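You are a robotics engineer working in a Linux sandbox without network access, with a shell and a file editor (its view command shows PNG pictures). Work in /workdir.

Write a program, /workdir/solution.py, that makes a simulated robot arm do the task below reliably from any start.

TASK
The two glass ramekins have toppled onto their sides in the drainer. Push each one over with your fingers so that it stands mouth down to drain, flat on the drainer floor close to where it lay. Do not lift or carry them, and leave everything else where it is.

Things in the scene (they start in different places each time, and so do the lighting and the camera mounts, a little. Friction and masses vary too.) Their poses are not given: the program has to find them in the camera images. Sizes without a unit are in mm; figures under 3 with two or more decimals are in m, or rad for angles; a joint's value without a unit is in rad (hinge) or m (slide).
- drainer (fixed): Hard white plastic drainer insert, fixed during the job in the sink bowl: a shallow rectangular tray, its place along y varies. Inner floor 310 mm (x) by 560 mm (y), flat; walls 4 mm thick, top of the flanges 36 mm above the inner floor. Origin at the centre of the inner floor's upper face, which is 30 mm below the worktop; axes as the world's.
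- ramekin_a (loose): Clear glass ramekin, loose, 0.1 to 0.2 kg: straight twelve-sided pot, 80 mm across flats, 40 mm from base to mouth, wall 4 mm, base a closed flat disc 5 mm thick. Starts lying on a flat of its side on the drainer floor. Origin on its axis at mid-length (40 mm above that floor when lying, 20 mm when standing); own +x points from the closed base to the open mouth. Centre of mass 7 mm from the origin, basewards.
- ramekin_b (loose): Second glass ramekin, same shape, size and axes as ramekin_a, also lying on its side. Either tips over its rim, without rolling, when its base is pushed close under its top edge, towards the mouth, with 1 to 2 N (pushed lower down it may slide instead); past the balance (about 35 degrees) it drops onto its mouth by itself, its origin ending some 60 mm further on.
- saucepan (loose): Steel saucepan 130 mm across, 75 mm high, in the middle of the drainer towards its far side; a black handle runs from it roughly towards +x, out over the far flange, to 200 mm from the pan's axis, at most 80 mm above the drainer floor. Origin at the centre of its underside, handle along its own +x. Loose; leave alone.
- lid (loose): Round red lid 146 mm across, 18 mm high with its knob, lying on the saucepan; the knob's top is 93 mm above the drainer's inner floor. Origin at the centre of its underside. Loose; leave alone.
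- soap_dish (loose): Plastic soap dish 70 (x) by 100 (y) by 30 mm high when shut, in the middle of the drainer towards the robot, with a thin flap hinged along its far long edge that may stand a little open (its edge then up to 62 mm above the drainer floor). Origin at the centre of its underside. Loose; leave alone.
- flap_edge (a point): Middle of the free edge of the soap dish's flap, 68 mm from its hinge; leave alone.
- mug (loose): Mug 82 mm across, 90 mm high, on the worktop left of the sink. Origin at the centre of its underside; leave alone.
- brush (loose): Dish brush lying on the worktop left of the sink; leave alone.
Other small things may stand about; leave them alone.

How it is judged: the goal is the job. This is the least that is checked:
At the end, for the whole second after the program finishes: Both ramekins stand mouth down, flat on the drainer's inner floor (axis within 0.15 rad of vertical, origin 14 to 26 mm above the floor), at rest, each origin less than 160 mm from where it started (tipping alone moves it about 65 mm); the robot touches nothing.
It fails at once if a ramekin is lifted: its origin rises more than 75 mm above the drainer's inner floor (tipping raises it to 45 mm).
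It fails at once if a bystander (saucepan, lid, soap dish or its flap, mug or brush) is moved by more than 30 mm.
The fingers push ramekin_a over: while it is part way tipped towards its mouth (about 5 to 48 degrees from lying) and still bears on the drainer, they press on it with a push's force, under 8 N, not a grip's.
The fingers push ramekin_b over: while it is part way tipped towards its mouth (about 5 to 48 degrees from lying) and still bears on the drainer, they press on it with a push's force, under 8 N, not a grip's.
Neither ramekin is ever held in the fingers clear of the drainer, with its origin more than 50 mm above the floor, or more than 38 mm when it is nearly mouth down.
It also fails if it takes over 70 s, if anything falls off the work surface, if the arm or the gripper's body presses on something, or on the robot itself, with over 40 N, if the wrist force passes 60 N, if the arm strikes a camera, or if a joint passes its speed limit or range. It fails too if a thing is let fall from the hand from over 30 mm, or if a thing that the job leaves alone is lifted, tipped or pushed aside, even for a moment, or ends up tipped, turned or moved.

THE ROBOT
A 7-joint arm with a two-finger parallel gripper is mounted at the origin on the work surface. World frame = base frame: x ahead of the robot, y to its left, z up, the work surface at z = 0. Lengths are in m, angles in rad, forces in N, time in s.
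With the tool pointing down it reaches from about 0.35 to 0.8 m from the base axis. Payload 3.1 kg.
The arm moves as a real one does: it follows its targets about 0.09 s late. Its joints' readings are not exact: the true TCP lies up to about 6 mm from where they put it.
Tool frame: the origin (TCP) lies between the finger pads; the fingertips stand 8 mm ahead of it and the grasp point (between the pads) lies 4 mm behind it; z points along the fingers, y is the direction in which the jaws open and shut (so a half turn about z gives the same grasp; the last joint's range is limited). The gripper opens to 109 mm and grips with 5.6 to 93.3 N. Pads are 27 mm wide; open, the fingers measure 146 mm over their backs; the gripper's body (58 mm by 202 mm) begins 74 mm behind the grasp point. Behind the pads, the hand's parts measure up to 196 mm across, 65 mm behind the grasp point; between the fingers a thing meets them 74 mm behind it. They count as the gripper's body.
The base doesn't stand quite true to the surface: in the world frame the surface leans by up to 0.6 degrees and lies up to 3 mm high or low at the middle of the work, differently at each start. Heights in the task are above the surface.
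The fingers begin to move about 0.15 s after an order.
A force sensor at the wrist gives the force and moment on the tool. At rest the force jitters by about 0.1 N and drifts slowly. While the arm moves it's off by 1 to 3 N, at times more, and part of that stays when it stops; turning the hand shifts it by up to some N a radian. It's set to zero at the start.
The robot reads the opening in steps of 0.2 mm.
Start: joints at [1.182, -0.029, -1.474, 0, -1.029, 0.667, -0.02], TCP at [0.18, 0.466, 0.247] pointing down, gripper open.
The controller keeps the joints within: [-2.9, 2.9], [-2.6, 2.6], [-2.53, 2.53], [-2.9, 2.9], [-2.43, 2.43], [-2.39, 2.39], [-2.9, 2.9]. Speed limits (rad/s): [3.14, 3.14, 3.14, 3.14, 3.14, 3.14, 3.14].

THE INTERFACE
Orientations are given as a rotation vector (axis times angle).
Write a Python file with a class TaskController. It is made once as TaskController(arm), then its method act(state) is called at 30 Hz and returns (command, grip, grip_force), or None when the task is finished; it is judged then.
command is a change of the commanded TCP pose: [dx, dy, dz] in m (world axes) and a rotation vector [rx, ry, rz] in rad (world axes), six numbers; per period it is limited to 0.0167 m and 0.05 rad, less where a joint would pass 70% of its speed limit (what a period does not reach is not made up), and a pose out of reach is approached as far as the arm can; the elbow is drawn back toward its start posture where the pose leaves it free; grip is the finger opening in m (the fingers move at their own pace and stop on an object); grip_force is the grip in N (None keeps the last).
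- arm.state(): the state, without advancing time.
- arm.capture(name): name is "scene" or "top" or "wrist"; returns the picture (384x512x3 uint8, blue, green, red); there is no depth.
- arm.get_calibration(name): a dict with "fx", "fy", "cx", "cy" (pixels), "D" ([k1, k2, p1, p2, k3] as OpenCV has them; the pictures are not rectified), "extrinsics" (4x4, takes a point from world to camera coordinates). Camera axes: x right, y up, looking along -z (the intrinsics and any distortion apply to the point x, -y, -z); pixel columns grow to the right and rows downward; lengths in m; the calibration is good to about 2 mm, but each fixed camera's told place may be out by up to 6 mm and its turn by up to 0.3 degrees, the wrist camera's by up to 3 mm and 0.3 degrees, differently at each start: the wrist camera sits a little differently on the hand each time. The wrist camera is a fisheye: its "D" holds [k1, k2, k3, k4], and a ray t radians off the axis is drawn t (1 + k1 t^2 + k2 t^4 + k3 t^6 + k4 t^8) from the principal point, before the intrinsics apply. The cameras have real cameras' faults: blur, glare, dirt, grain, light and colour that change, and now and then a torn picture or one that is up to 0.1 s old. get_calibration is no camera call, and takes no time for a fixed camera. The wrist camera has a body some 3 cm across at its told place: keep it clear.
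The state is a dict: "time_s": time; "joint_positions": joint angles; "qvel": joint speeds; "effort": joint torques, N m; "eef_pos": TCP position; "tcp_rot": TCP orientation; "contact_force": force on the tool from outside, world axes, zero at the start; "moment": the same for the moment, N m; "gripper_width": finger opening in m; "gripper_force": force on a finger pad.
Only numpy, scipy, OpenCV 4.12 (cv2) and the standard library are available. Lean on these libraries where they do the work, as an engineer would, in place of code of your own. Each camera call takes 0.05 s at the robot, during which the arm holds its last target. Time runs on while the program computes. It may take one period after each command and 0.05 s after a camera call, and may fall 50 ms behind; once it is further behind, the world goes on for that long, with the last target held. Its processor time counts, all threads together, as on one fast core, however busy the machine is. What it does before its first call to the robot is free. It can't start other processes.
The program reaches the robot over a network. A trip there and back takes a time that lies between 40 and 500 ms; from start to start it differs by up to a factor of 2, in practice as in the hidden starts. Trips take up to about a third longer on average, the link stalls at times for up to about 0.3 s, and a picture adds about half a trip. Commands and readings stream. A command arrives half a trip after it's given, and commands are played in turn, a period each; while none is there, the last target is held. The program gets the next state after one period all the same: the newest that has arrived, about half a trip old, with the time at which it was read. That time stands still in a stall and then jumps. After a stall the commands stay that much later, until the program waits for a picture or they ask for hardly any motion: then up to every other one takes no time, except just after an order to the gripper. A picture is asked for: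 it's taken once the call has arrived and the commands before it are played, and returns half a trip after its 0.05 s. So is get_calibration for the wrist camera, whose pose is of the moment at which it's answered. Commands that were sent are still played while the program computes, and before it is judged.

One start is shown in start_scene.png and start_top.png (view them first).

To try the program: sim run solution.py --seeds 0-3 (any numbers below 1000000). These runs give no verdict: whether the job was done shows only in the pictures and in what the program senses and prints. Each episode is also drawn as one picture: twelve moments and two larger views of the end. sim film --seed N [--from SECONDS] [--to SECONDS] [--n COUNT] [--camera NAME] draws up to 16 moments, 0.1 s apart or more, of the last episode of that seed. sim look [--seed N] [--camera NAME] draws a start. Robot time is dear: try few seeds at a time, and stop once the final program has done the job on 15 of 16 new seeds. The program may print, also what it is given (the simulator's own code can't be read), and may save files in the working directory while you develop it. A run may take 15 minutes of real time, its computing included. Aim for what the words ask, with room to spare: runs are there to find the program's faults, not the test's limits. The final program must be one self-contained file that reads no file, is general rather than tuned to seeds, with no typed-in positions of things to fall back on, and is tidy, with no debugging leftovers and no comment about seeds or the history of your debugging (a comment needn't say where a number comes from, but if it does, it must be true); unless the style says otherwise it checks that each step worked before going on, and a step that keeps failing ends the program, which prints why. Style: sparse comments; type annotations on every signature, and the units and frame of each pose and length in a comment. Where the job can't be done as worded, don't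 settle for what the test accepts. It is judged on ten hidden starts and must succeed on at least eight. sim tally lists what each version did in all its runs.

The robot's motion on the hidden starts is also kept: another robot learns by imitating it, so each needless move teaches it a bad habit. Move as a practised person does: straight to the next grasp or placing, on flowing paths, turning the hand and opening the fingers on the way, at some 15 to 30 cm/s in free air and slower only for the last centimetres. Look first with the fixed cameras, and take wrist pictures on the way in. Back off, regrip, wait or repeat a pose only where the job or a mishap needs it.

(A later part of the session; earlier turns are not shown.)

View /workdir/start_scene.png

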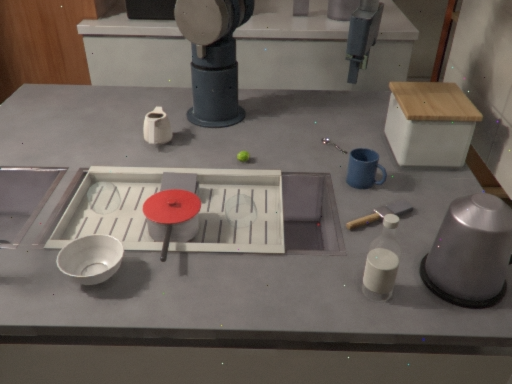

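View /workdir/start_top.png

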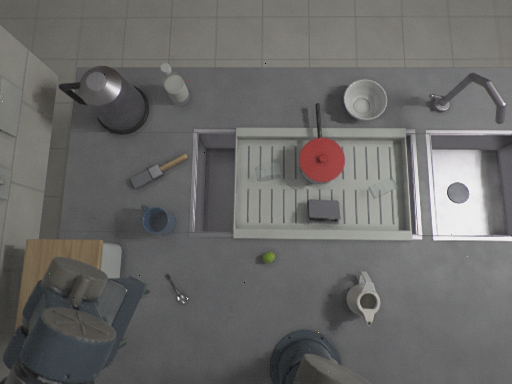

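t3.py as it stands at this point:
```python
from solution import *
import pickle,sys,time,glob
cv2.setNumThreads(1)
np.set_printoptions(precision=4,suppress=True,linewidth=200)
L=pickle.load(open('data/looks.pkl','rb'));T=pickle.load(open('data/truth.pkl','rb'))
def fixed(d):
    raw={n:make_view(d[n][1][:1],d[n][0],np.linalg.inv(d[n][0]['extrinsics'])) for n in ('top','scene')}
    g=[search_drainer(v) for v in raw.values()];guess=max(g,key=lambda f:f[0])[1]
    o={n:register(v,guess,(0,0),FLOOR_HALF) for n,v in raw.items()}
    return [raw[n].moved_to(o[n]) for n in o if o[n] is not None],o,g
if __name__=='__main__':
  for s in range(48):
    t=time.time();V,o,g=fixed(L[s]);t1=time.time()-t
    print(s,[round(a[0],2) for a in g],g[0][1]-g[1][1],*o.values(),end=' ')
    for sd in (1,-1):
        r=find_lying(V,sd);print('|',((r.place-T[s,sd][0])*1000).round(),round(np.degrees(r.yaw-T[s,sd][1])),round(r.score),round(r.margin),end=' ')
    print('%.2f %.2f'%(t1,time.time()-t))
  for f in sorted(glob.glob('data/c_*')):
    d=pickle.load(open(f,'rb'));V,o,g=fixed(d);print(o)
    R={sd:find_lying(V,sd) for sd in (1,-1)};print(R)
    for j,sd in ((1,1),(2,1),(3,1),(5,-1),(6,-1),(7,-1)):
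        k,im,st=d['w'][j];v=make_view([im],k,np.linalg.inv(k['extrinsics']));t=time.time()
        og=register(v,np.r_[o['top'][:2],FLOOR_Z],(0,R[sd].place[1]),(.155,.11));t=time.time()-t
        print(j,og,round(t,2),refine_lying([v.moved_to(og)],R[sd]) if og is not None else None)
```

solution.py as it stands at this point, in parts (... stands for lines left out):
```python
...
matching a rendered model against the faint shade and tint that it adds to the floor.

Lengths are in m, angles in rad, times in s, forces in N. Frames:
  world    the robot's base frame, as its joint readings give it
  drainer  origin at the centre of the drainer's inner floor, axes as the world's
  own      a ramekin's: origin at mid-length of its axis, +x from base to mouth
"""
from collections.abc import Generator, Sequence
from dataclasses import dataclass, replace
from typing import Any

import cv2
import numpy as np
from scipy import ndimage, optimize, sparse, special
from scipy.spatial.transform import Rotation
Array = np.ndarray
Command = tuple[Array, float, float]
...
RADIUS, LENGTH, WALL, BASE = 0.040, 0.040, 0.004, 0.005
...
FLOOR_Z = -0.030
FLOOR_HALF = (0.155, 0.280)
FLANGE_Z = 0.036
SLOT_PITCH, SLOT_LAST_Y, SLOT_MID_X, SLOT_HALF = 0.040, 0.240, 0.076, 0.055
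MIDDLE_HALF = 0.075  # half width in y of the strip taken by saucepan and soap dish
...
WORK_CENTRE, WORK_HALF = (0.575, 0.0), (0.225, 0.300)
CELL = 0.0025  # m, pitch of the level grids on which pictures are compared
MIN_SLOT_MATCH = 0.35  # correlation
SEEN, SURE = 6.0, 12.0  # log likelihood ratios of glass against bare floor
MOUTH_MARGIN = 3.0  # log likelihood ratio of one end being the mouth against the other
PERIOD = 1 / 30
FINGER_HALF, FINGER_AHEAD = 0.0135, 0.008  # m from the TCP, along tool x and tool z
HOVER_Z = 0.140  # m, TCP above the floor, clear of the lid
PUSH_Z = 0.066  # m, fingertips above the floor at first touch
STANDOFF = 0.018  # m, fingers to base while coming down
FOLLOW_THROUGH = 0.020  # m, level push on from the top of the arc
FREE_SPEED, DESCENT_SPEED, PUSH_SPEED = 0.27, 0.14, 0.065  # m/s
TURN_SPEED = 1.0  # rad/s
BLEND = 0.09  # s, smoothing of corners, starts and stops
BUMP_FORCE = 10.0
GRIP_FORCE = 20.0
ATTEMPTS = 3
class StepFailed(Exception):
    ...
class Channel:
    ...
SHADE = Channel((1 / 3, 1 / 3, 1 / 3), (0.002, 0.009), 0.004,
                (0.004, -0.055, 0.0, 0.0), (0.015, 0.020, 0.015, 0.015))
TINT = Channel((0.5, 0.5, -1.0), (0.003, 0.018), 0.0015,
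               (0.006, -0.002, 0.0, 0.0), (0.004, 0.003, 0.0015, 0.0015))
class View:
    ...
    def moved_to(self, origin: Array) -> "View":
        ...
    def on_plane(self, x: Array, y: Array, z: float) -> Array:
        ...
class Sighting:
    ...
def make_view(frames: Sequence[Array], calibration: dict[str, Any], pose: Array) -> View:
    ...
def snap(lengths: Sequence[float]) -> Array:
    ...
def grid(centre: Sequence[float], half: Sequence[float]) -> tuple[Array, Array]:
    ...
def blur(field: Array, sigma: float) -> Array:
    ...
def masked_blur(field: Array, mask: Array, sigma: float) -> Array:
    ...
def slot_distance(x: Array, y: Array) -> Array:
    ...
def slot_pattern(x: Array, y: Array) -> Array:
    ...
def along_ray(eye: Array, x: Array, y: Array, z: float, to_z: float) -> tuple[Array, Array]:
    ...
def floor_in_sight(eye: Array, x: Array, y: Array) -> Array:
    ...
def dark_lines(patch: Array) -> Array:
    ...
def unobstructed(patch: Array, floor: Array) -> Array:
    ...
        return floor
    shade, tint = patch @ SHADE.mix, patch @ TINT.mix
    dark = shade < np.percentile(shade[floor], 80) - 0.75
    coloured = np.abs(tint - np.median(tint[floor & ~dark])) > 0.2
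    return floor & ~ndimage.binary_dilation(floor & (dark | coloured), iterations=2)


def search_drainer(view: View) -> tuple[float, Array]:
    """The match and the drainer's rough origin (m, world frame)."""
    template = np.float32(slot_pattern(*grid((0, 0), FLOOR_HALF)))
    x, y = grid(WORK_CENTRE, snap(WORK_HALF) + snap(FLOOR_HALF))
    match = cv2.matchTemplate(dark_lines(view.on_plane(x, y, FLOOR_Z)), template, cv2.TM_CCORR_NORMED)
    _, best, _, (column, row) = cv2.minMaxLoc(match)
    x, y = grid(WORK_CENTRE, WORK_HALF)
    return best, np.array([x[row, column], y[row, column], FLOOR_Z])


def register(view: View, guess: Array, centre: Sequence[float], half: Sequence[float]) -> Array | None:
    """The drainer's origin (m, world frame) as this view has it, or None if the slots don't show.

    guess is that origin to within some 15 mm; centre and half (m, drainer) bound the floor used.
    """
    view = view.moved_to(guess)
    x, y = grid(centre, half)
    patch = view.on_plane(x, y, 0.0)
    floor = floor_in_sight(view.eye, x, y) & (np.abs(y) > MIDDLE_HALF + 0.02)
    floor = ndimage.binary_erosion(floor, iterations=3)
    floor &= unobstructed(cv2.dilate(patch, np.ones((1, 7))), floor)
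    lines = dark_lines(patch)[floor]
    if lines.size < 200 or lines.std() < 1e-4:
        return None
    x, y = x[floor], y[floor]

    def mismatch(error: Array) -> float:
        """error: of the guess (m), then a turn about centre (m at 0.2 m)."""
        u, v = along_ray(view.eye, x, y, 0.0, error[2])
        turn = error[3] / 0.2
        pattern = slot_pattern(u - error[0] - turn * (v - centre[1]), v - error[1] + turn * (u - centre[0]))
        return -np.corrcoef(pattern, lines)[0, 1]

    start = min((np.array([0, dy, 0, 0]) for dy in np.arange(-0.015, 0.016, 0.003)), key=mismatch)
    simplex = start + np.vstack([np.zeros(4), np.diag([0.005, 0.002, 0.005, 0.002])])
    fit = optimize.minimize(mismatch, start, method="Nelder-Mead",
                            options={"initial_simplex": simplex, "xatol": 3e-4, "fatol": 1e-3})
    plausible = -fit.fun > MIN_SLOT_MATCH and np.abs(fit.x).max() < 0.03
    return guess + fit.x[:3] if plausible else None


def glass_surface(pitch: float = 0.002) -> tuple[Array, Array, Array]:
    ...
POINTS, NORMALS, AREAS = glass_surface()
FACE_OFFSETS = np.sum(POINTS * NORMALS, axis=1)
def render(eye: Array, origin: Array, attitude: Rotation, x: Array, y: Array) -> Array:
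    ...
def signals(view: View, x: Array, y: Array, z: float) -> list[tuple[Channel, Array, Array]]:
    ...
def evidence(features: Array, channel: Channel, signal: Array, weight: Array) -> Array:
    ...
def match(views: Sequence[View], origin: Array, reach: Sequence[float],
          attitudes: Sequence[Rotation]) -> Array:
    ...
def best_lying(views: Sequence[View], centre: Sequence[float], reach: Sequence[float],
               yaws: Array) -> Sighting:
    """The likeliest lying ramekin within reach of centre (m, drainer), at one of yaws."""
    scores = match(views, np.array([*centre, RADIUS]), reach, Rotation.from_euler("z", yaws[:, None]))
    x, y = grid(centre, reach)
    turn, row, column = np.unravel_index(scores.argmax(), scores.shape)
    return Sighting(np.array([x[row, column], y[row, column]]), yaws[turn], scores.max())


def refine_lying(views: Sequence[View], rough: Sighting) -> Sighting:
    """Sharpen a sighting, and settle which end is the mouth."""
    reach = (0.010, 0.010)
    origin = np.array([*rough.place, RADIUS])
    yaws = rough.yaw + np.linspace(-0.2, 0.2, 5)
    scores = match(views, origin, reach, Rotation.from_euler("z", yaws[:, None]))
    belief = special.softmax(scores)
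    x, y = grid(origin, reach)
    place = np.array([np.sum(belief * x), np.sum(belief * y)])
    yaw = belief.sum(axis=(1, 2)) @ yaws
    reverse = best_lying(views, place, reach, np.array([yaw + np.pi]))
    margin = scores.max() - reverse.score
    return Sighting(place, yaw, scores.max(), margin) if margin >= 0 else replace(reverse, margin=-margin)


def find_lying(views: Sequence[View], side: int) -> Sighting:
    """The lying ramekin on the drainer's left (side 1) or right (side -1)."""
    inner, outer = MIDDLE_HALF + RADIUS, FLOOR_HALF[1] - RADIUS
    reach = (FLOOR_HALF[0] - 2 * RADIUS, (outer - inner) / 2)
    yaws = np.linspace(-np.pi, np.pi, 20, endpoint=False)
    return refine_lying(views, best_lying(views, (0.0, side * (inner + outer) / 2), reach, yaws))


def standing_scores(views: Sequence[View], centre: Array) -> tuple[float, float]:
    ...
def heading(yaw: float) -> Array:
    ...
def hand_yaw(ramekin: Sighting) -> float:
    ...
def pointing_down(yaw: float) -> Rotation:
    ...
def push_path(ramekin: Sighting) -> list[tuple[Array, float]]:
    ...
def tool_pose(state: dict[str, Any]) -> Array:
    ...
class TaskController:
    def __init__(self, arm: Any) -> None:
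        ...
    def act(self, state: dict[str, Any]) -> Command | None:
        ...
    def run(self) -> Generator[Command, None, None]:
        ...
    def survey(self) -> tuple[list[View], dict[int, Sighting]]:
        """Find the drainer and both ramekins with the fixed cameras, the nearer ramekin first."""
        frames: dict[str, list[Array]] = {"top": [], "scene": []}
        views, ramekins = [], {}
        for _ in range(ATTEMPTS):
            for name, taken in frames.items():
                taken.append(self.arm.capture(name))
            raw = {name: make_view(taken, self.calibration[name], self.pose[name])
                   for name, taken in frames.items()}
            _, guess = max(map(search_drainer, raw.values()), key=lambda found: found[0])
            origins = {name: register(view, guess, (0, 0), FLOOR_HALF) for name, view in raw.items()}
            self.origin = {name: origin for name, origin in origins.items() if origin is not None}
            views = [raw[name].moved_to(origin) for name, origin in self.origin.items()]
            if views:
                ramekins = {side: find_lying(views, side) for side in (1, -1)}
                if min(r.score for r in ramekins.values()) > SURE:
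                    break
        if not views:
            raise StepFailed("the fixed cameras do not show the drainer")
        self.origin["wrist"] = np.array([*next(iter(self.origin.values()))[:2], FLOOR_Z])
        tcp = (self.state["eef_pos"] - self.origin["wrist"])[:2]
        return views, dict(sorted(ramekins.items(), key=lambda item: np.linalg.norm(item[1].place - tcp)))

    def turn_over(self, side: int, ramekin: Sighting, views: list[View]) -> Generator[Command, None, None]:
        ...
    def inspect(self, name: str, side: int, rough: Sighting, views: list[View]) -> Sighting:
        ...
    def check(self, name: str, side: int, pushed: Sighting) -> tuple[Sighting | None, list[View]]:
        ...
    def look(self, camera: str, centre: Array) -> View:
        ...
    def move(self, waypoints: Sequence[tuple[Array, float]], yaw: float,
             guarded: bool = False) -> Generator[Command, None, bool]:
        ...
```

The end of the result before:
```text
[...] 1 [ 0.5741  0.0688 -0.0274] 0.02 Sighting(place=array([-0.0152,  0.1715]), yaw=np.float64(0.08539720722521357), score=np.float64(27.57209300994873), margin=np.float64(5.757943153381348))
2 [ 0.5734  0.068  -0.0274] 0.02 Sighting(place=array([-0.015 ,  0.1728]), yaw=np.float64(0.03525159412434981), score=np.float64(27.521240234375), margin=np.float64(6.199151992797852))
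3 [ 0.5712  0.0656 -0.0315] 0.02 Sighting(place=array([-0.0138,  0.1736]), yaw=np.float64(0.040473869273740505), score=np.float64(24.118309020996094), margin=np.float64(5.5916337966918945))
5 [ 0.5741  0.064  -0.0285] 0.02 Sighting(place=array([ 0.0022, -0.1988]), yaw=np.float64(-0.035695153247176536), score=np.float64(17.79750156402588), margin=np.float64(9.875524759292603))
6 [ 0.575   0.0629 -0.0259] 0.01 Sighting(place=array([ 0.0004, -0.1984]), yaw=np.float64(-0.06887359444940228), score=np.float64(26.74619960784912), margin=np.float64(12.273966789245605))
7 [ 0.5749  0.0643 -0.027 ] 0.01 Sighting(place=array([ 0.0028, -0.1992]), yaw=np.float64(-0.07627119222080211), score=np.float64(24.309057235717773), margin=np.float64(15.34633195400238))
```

```bash
cd /workdir; python3 - <<'E'
s=open('solution.py').read()
a=s.index('def search_drainer');b=s.index('def register')
s=s[:a]+'''def search_drainer(views: Iterable[View]) -> Array:
    """The drainer's rough origin (m, world frame), where the views agree best."""
    x, y = grid((0, 0), (FLOOR_HALF[0] - 0.015, FLOOR_HALF[1] + 0.010))
    # A wall's edge looks like a slot, but runs on through the gap between the two rows.
    gaps = slot_pattern(SLOT_MID_X, y) * (np.abs(x) < SLOT_MID_X - SLOT_HALF - 0.006)
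    template = np.float32(slot_pattern(x, y) - 3 * gaps)
    area = grid(WORK_CENTRE, snap(WORK_HALF) + [x.max(), y.max()])
    match = sum(cv2.dilate(cv2.matchTemplate(dark_lines(view.on_plane(*area, FLOOR_Z)), template,
                                             cv2.TM_CCOEFF_NORMED), np.ones((5, 5))) for view in views)
    _, _, _, (column, row) = cv2.minMaxLoc(blur(match, 0.005))
    x, y = grid(WORK_CENTRE, WORK_HALF)
    return np.array([x[row, column], y[row, column], FLOOR_Z])


'''+s[b:]
s=s.replace("import Generator, Sequence","import Generator, Iterable, Sequence")
s=s.replace("_, guess = max(map(search_drainer, raw.values()), key=lambda found: found[0])","guess = search_drainer(raw.values())")
a=s.index('def refine_lying');b=s.index('def find_lying')
s=s[:a]+'''def sharpen(views: Sequence[View], rough: Sighting) -> Sighting:
    reach = (0.010, 0.010)
    origin = np.array([*rough.place, RADIUS])
    yaws = rough.yaw + np.linspace(-0.2, 0.2, 5)
    scores = match(views, origin, reach, Rotation.from_euler("z", yaws[:, None]))
    belief = special.softmax(scores)
    place = np.array([np.sum(belief * along) for along in grid(origin, reach)], float)
    return Sighting(place, belief.sum(axis=(1, 2)) @ yaws, scores.max())


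def refine_lying(views: Sequence[View], rough: Sighting) -> Sighting:
    """Sharpen a sighting, and settle which end is the mouth."""
    found = sharpen(views, rough)
    rival = best_lying(views, found.place, (LENGTH, LENGTH), np.array([found.yaw + np.pi]))
    if found.score - rival.score < SURE:
        rival, found = sorted((found, sharpen(views, rival)), key=lambda sighting: sighting.score)
    return replace(found, margin=found.score - rival.score)


'''+s[b:]
open('solution.py','w').write(s)
s=open('t3.py').read()
s=s.replace("g=[search_drainer(v) for v in raw.values()];guess=max(g,key=lambda f:f[0])[1]","g=guess=search_drainer(raw.values())").replace("[round(a[0],2) for a in g],g[0][1]-g[1][1],*o.values()","(g-o['top']).round(3),[(search_drainer([make_view(L[s][n][1],L[s][n][0],np.linalg.inv(L[s][n][0]['extrinsics']))])-o['top'])[1].round(2).item() for n in o]")
open('t3.py','w').write(s)
E
export OMP_NUM_THREADS=1 OPENBLAS_NUM_THREADS=1; python3 t3.py | head -48
cat > hook.py <<'E'

import pickle as _p, time as _t
_Base=TaskController
class _Arm:
    def __init__(s,a): s.a=a;s.log=[]
    def state(s): return s.a.state()
    def get_calibration(s,n): return s.a.get_calibration(n)
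    def capture(s,n):
        im=s.a.capture(n);s.log.append((n,im,dict(s.a.state())));return im
class TaskController(_Base):
    def __init__(s,arm):
        super().__init__(_Arm(arm));s.tr=[];s.orig=[]
    def look(s,c,centre):
        v=super().look(c,centre);s.orig.append((c,centre,v.eye,s.origin[c].copy(),len(s.arm.log)-1));print('   look',c,'t=%.2f'%s.arm.state()['time_s'],s.origin[c].round(4));return v
    def act(s,st):
        r=super().act(st);s.tr.append((dict(st),r))
        if r is None:
            print({k:v.round(4) for k,v in s.origin.items()})
            _p.dump(dict(log=s.arm.log,tr=s.tr,cal=s.calibration,mount=s.mount,origin=s.origin,looks=s.orig),open('data/r_%.3f.pkl'%_t.time(),'wb'))
        return r
E
cat solution.py hook.py > dev.py; sim run dev.py --seeds 0-1
```

```text
0 [ 0.001  0.001 -0.   ] [0.0, 0.0] | [-1. -1.] -1 23 12 | [-1.  0.] 1 41 24 0.08 0.87
1 [-0.001  0.001 -0.001] [0.0, 0.0] | [ 1. -0.] 0 42 10 | [1. 0.] 1 23 13 0.07 0.84
2 [ 0.001 -0.001 -0.002] [-0.0, -0.0] | [ 1. -0.] 1 37 18 | [1. 2.] 0 31 19 0.07 0.83
3 [ 0.001  0.001 -0.001] [0.0, 0.0] | [-0.  1.] 0 44 15 | [-0. -1.] 1 36 21 0.06 0.76
4 [ 0.001  0.001 -0.001] [0.0, 0.0] | [ 1. -1.] 0 56 16 | [-0.  1.] -3 41 25 0.06 0.80
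5 [ 0.001  0.001 -0.002] [0.0, 0.0] | [0. 0.] 2 26 19 | [1. 1.] -3 30 21 0.07 0.76
6 [ 0.001  0.001 -0.002] [0.0, 0.0] | [-1. -2.] 0 23 10 | [ 1. -0.] -1 33 12 0.07 0.85
7 [ 0.001  0.001 -0.002] [0.0, 0.0] | [ 1. -1.] -1 50 17 | [-1.  0.] -1 48 16 0.08 0.76
8 [ 0.002  0.001 -0.001] [0.0, 0.0] | [-0.  0.] 0 33 8 | [2. 0.] -1 25 17 0.06 0.81
9 [ 0.001  0.001 -0.003] [0.0, 0.0] | [ 1. -3.] 2 29 19 | [-0.  0.] -2 12 15 0.06 0.77
10 [ 0.002  0.    -0.002] [0.0, 0.0] | [ 1. -2.] -2 38 14 | [ 0. -1.] 3 39 15 0.07 0.82
11 [ 0.001 -0.    -0.002] [-0.0, -0.0] | [ 2. -1.] 0 24 16 | [ 2. -0.] 181 12 1 0.06 0.80
12 [ 0.001 -0.001 -0.001] [-0.0, -0.0] | [-0.  1.] -3 56 22 | [ 1. -0.] 0 53 18 0.07 0.78
13 [ 0.001  0.    -0.001] [0.0, 0.0] | [ 1. -0.] 3 33 18 | [0. 1.] -2 45 25 0.06 0.77
14 [ 0.001  0.001 -0.002] [0.0, 0.0] | [ 0. -0.] 1 60 32 | [0. 1.] -2 45 25 0.07 0.78
15 [ 0.001  0.    -0.   ] [0.0, 0.0] | [-1.  0.] -1 49 26 | [ 1. -0.] -1 48 25 0.07 0.78
16 [ 0.001  0.001 -0.001] [0.0, 0.0] | [ 0. -1.] 1 40 29 | [0. 1.] -1 20 13 0.07 0.81
17 [ 0.001 -0.001 -0.001] [-0.0, -0.0] | [-0.  0.] -2 47 15 | [0. 0.] -2 34 20 0.07 0.78
18 [ 0.001  0.001 -0.   ] [0.0, 0.0] | [-0.  0.] 2 33 18 | [-0.  1.] -3 38 16 0.06 0.72
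19 [ 0.001  0.    -0.   ] [0.0, 0.0] | [-1. -0.] -2 57 22 | [-1. -2.] -1 59 26 0.06 0.79
20 [ 0.001 -0.001 -0.002] [-0.0, -0.0] | [ 0. -0.] 3 41 17 | [1. 2.] -1 35 27 0.07 0.79
21 [ 0.001  0.001 -0.001] [0.0, 0.0] | [-1. -0.] 0 36 17 | [ 1. -0.] -3 39 17 0.08 0.78
22 [-0.001  0.001 -0.001] [0.0, 0.0] | [ 1. -0.] -1 50 24 | [1. 1.] -1 40 24 0.07 0.76
23 [-0.001  0.    -0.002] [0.0, 0.0] | [ 0. -1.] 0 53 17 | [1. 1.] 2 46 20 0.06 0.75
24 [ 0.001 -0.001 -0.002] [-0.0, -0.0] | [-1.  0.] -2 32 17 | [1. 2.] 0 43 28 0.07 0.79
25 [ 0.001 -0.001 -0.001] [-0.0, -0.0] | [ 0. -1.] 2 22 23 | [ 0. -1.] -2 12 11 0.07 0.91
26 [ 0.001 -0.001 -0.001] [-0.0, -0.0] | [ 1. -0.] 1 32 19 | [ 1. -1.] 2 28 23 0.07 0.77
27 [-0.001  0.    -0.002] [0.0, 0.0] | [-1. -1.] 1 17 14 | [1. 0.] 0 23 23 0.07 0.79
28 [ 0.001 -0.    -0.002] [-0.0, -0.0] | [ 0. -2.] 3 17 11 | [ 0. -1.] -2 28 15 0.06 0.86
29 [ 0.002 -0.001 -0.002] [-0.0, -0.0] | [0. 2.] -2 17 14 | [-1.  5.] 3 5 2 0.06 0.78
30 [ 0.001 -0.    -0.   ] [-0.0, -0.0] | [0. 1.] 1 26 20 | [0. 0.] -2 28 18 0.05 0.67
31 [ 0.001  0.    -0.001] [0.0, 0.0] | [ 1. -1.] -1 34 16 | [-0.  1.] 1 30 21 0.06 0.69
32 [ 0.001  0.001 -0.001] [0.0, 0.0] | [1. 1.] -1 49 18 | [-1.  0.] -1 32 18 0.05 0.65
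33 [ 0.001  0.    -0.001] [0.0, 0.0] | [-0.  0.] 3 20 16 | [1. 1.] -1 24 12 0.06 0.72
34 [ 0.001  0.    -0.001] [0.0, 0.0] | [-0.  0.] 0 34 17 | [ 0. -1.] -2 41 21 0.06 0.64
35 [ 0.001  0.    -0.001] [0.0, 0.0] | [0. 0.] 1 46 20 | [1. 0.] 1 55 35 0.06 0.68
36 [ 0.002 -0.001 -0.002] [0.04, -0.0] | [ 1. 41.] -2 28 13 | [2. 1.] 183 11 2 0.07 0.76
37 [ 0.001 -0.001 -0.001] [-0.0, -0.0] | [-1. -1.] 1 37 21 | [-1. -1.] -1 27 22 0.06 0.70
38 [ 0.001  0.    -0.001] [0.0, 0.0] | [ 1. -1.] 1 52 19 | [1. 0.] -1 50 26 0.07 0.82
39 [ 0.002  0.001 -0.002] [0.0, 0.0] | [0. 0.] 2 35 19 | [-1.  2.] 0 34 19 0.07 0.82
40 [-0.001  0.001 -0.002] [0.0, 0.0] | [-1. -1.] 0 46 26 | [-0.  0.] 1 52 33 0.07 0.83
41 [ 0.002  0.001 -0.001] [0.0, 0.0] | [-0.  0.] -2 53 24 | [ 1. -0.] -1 50 19 0.08 0.83
42 [ 0.001  0.    -0.001] [0.0, 0.0] | [-0. -0.] 0 41 9 | [0. 1.] 2 41 11 0.08 1.03
43 [-0.001  0.001 -0.002] [-0.0, 0.0] | [ 0. -1.] 4 51 25 | [-0.  0.] -1 30 22 0.07 0.80
44 [ 0.001 -0.    -0.001] [-0.0, -0.0] | [-1. -1.] -1 31 18 | [1. 1.] 1 33 19 0.06 0.82
45 [ 0.001  0.    -0.001] [0.0, 0.0] | [0. 1.] 1 15 15 | [-1. -0.] -1 20 12 0.07 0.81
46 [ 0.001 -0.001 -0.001] [-0.0, -0.0] | [0. 2.] -2 16 8 | [1. 1.] -1 37 15 0.07 0.87
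47 [ 0.001  0.001 -0.001] [0.0, 0.0] | [ 1. -1.] 1 26 12 | [0. 1.] 0 28 12 0.07 0.93
seed 0: ran (12.27 s, 3.09 s of it while the program computed)
  peaks (forces smoothed over 0.04 s; joint_speed as a share of its limit): {'wrist_N': 2.31, 'joint_speed': 0.17}
  printed:
       look wrist t=3.98 [ 0.5741 -0.0293 -0.0248]
    Found the left ramekin at [0.025 0.195] m in the drainer, mouth towards -0.48 rad (score 16, 12 over the other end).
       look scene t=7.18 [ 0.5626 -0.0305 -0.023 ]
       look wrist t=7.47 [ 0.5723 -0.0319 -0.0249]
    Scores for the left ramekin: mouth down -4, mouth up -6, lying 1.
       look scene t=8.12 [ 0.5626 -0.0305 -0.023 ]
       look wrist t=8.40 [ 0.5724 -0.0319 -0.0249]
    Scores for the left ramekin: mouth down -8, mouth up -12, lying 3.
       look scene t=9.45 [ 0.5626 -0.0305 -0.023 ]
       look wrist t=9.74 [ 0.5722 -0.0319 -0.0249]
    Scores for the left ramekin: mouth down -13, mouth up -12, lying 4.
    Stopped: cannot see the left ramekin either mouth down or lying
    {'top': array([ 0.5743, -0.0304, -0.0282]), 'scene': array([ 0.5626, -0.0305, -0.023 ]), 'wrist': array([ 0.5722, -0.0319, -0.0249])}
seed 1: ran (14.52 s, 1.04 s of it while the program computed)
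  peaks (forces smoothed over 0.04 s; joint_speed as a share of its limit): {'wrist_N': 2.36, 'joint_speed': 0.17}
  printed:
       look wrist t=3.76 [ 0.5759  0.0702 -0.0252]
    Found the left ramekin at [-0.015  0.173] m in the drainer, mouth towards 0.01 rad (score 73, 14 over the other end).
       look scene t=7.01 [ 0.5714  0.0637 -0.0352]
       look wrist t=7.33 [ 0.5726  0.0663 -0.0287]
    Scores for the left ramekin: mouth down 31, mouth up 15, lying 6.
       look wrist t=9.67 [ 0.5741  0.0645 -0.028 ]
    Found the right ramekin at [ 0.003 -0.199] m in the drainer, mouth towards -0.07 rad (score 41, 12 over the other end).
       look scene t=12.77 [ 0.5714  0.0637 -0.0352]
       look wrist t=13.07 [ 0.5732  0.0627 -0.0287]
    Scores for the right ramekin: mouth down 22, mouth up 18, lying 0.
    Both ramekins stand mouth down.
    {'top': array([ 0.5651,  0.0728, -0.0345]), 'scene': array([ 0.5714,  0.0637, -0.0352]), 'wrist': array([ 0.5732,  0.0627, -0.0287])}
seed 0 drawn, picture: /workdir/pics/film_5_0.png
seed 1 drawn, picture: /workdir/pics/film_5_1.png
2 run
```

View /workdir/pics/film_5_0.png

```bash
cd /workdir; sim film --seed 1 --from 4.4 --to 6.8 --n 16 --camera wrist; python3 -c "
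import pickle,glob,cv2,numpy as np
rows=[]
for f in sorted(glob.glob('data/r_*')):
    d=pickle.load(open(f,'rb'));ims=[x[1] for x in d['log'] if x[0]!='top'][1:4]
    ims[1]=cv2.resize(ims[1][140:290,120:320],(512,384),interpolation=cv2.INTER_CUBIC);rows.append(np.hstack(ims))
cv2.imwrite('z.png',np.vstack(rows))"
```

View /workdir/z.png

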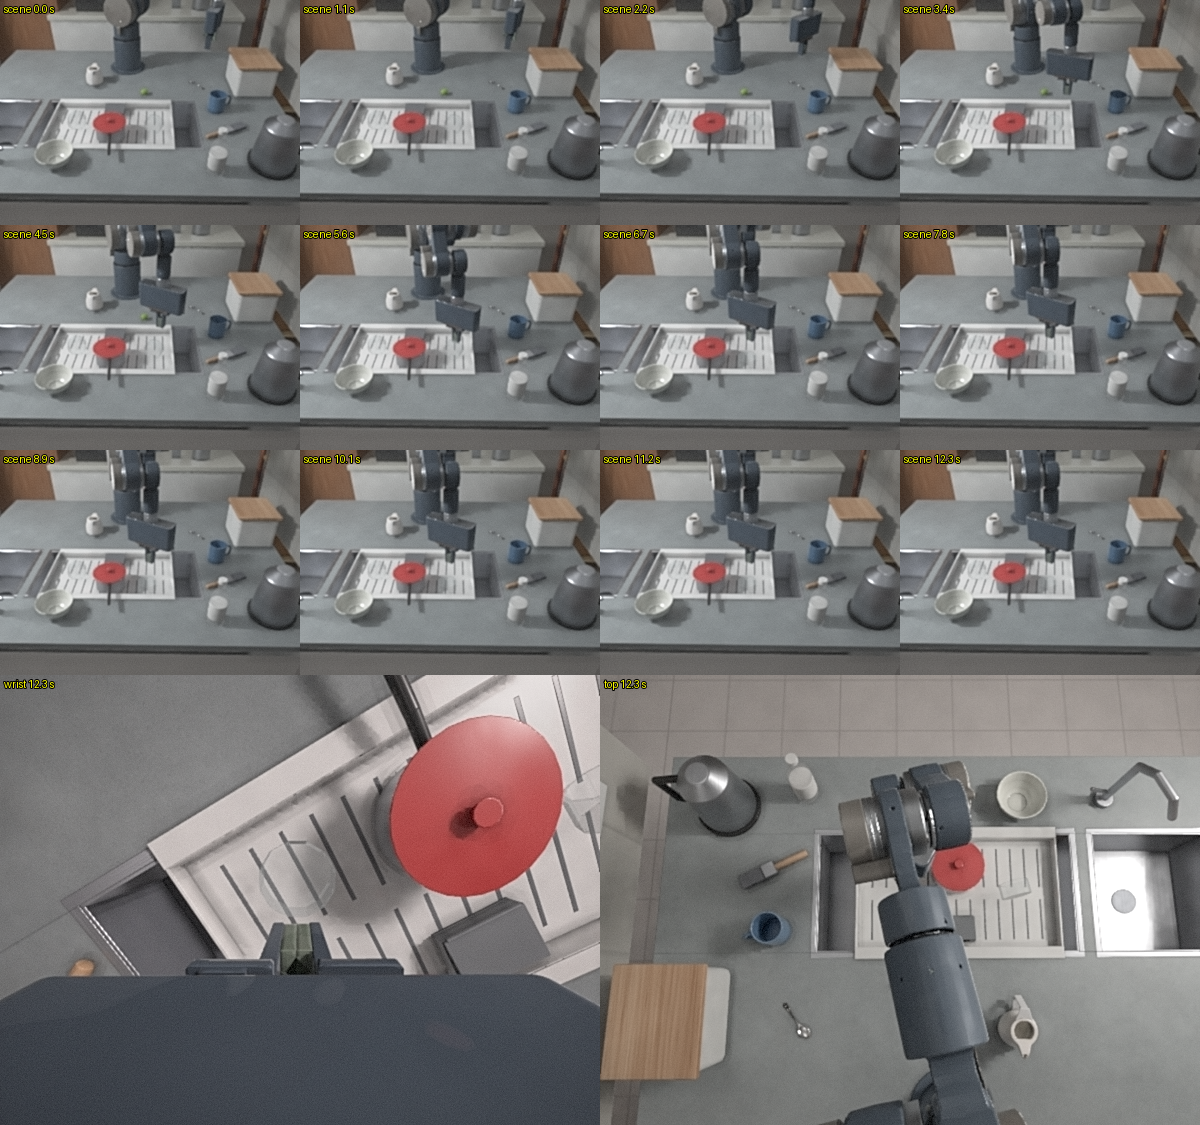

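```text
picture: /workdir/pics/part_0_1.png
```

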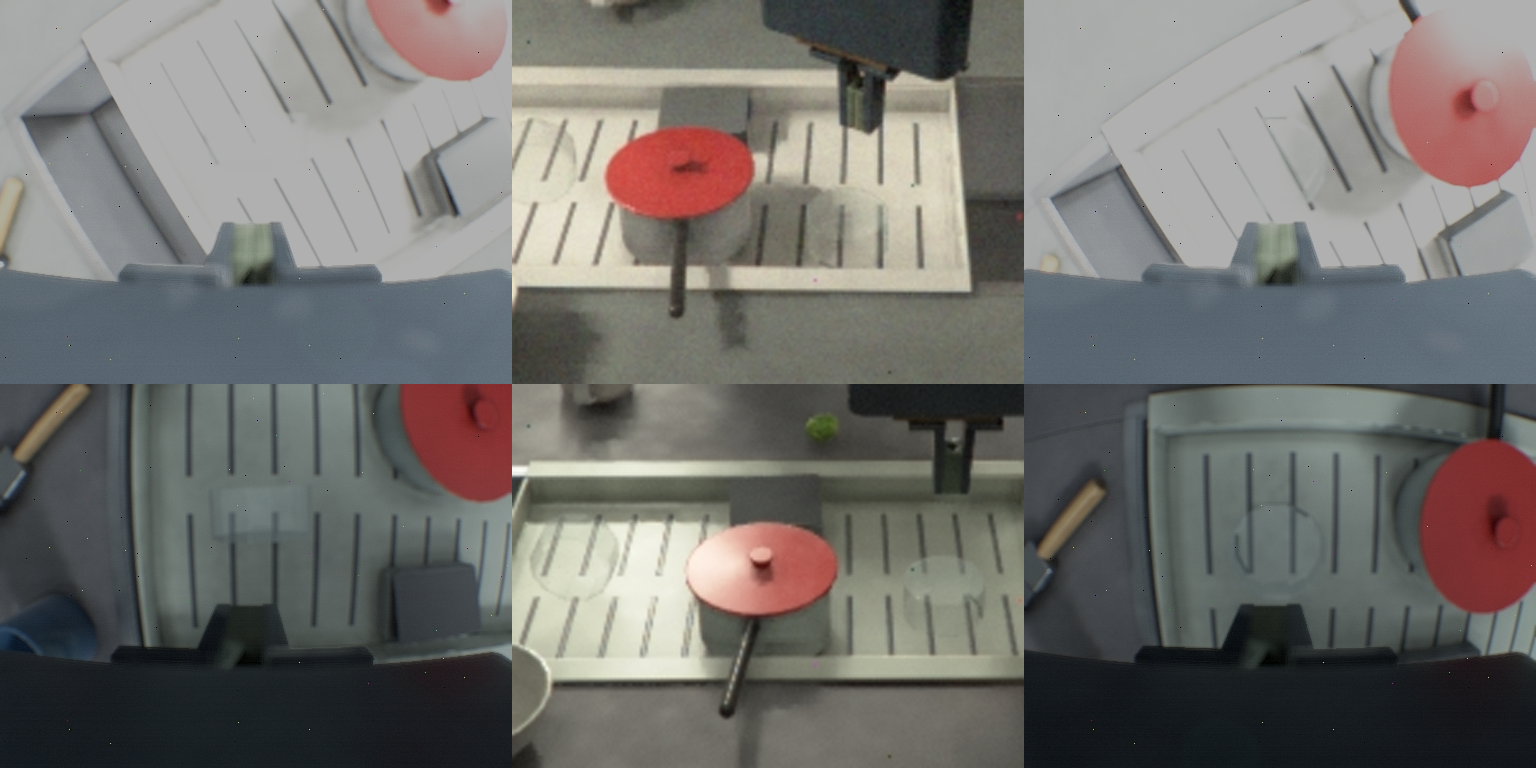

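View /workdir/pics/part_0_1.png

```bash
cd /workdir; cat > t4.py <<'E'
from t3 import *
import solution as S
D={}
for s in range(48):
    V,o,g=fixed(L[s]);D[s]=(V,{})
    for sd in (1,-1):
        r=find_lying(V,sd)
        if np.cos(r.yaw)<0: r=sharpen(V,replace(r,yaw=r.yaw+np.pi))
        D[s][1][sd]=r
pickle.dump(D,open('data/D.pkl','wb'))
rows=[]
for s,sd in ((11,-1),(36,-1),(29,-1),(14,1),(12,-1),(22,1),(3,1)):
    V,R=D[s];r=R[sd];row=[];print(r)
    for v in V:
        x,y=grid(r.place,(.1,.07));o=np.r_[r.place,.04]
        for ch,sig,w in signals(v,x,y,.04):
            k=1500 if ch is SHADE else 5000
            row.append(128+sig*k*(w>0))
            for flip in (0,np.pi):
                F=render(v.eye,o,Rotation.from_euler('z',r.yaw+flip),x,y);F=blur(F,ch.band[0])-blur(F,ch.band[1])
                if v is V[1] or not flip: row.append(128+k*(F@ch.mean))
    rows.append(np.hstack(row))
cv2.imwrite('z.png',cv2.resize(np.vstack(rows).clip(0,255).astype(np.uint8),None,fx=2.6,fy=2.6))
E
OMP_NUM_THREADS=1 python3 t4.py
```

View /workdir/z.png

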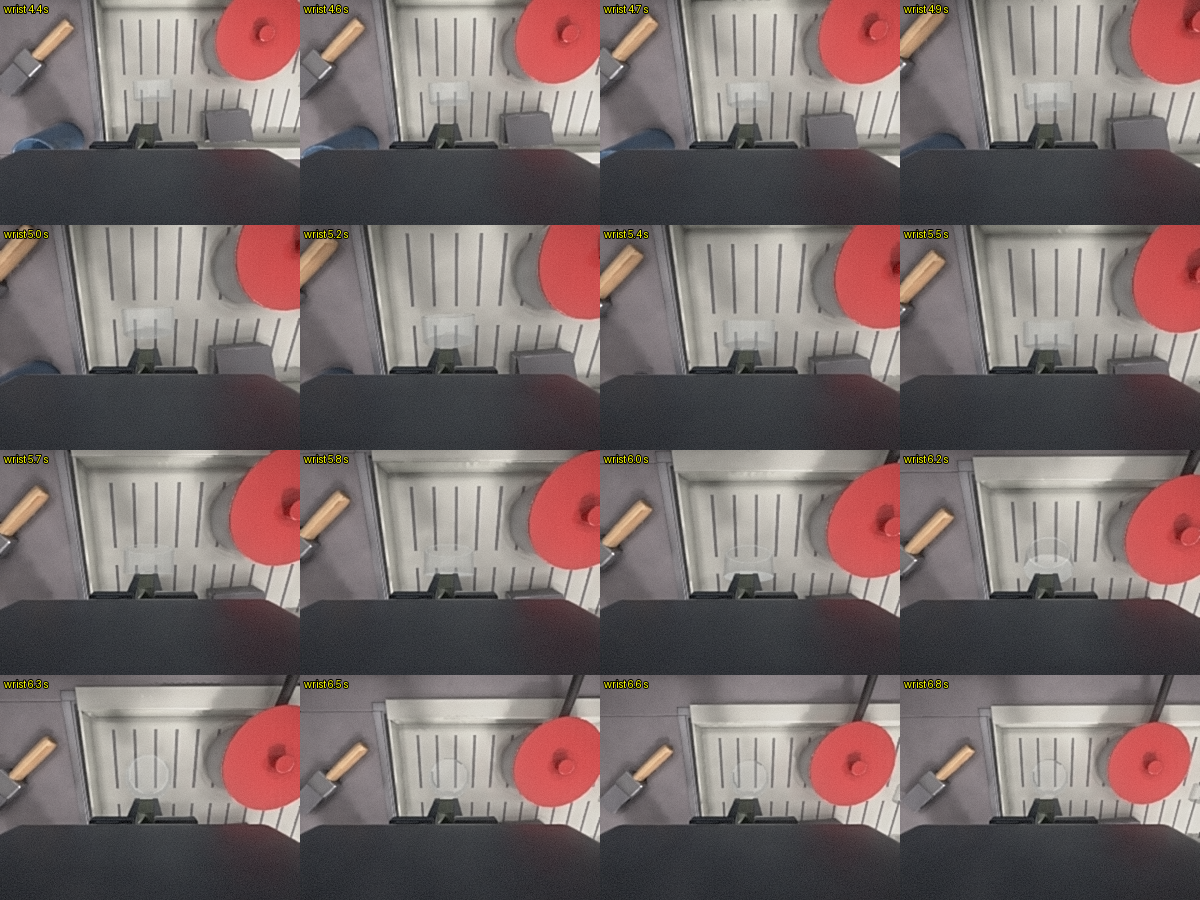

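```text
Sighting(place=array([ 0.0361, -0.1722]), yaw=np.float64(6.347981752126306), score=np.float64(10.987917304039001), margin=0.0)
Sighting(place=array([-0.0189, -0.1939]), yaw=np.float64(6.767387175833117), score=np.float64(11.00519485771656), margin=0.0)
Sighting(place=array([ 0.078 , -0.2541]), yaw=np.float64(4.625889530855463), score=np.float64(3.855616331100464), margin=0.0)
Sighting(place=array([0.01, 0.18]), yaw=np.float64(0.21408698190871095), score=np.float64(59.79704940319061), margin=np.float64(32.159309566020966))
Sighting(place=array([ 0.0307, -0.162 ]), yaw=np.float64(-0.3307436908775641), score=np.float64(53.06582832336426), margin=np.float64(17.826220631599426))
Sighting(place=array([-0.0025,  0.1999]), yaw=np.float64(0.3151011115023352), score=np.float64(50.18696165084839), margin=np.float64(23.53218913078308))
Sighting(place=array([-0.0323,  0.1749]), yaw=np.float64(0.007420005775233072), score=np.float64(44.26082897186279), margin=np.float64(15.307250142097473))
```

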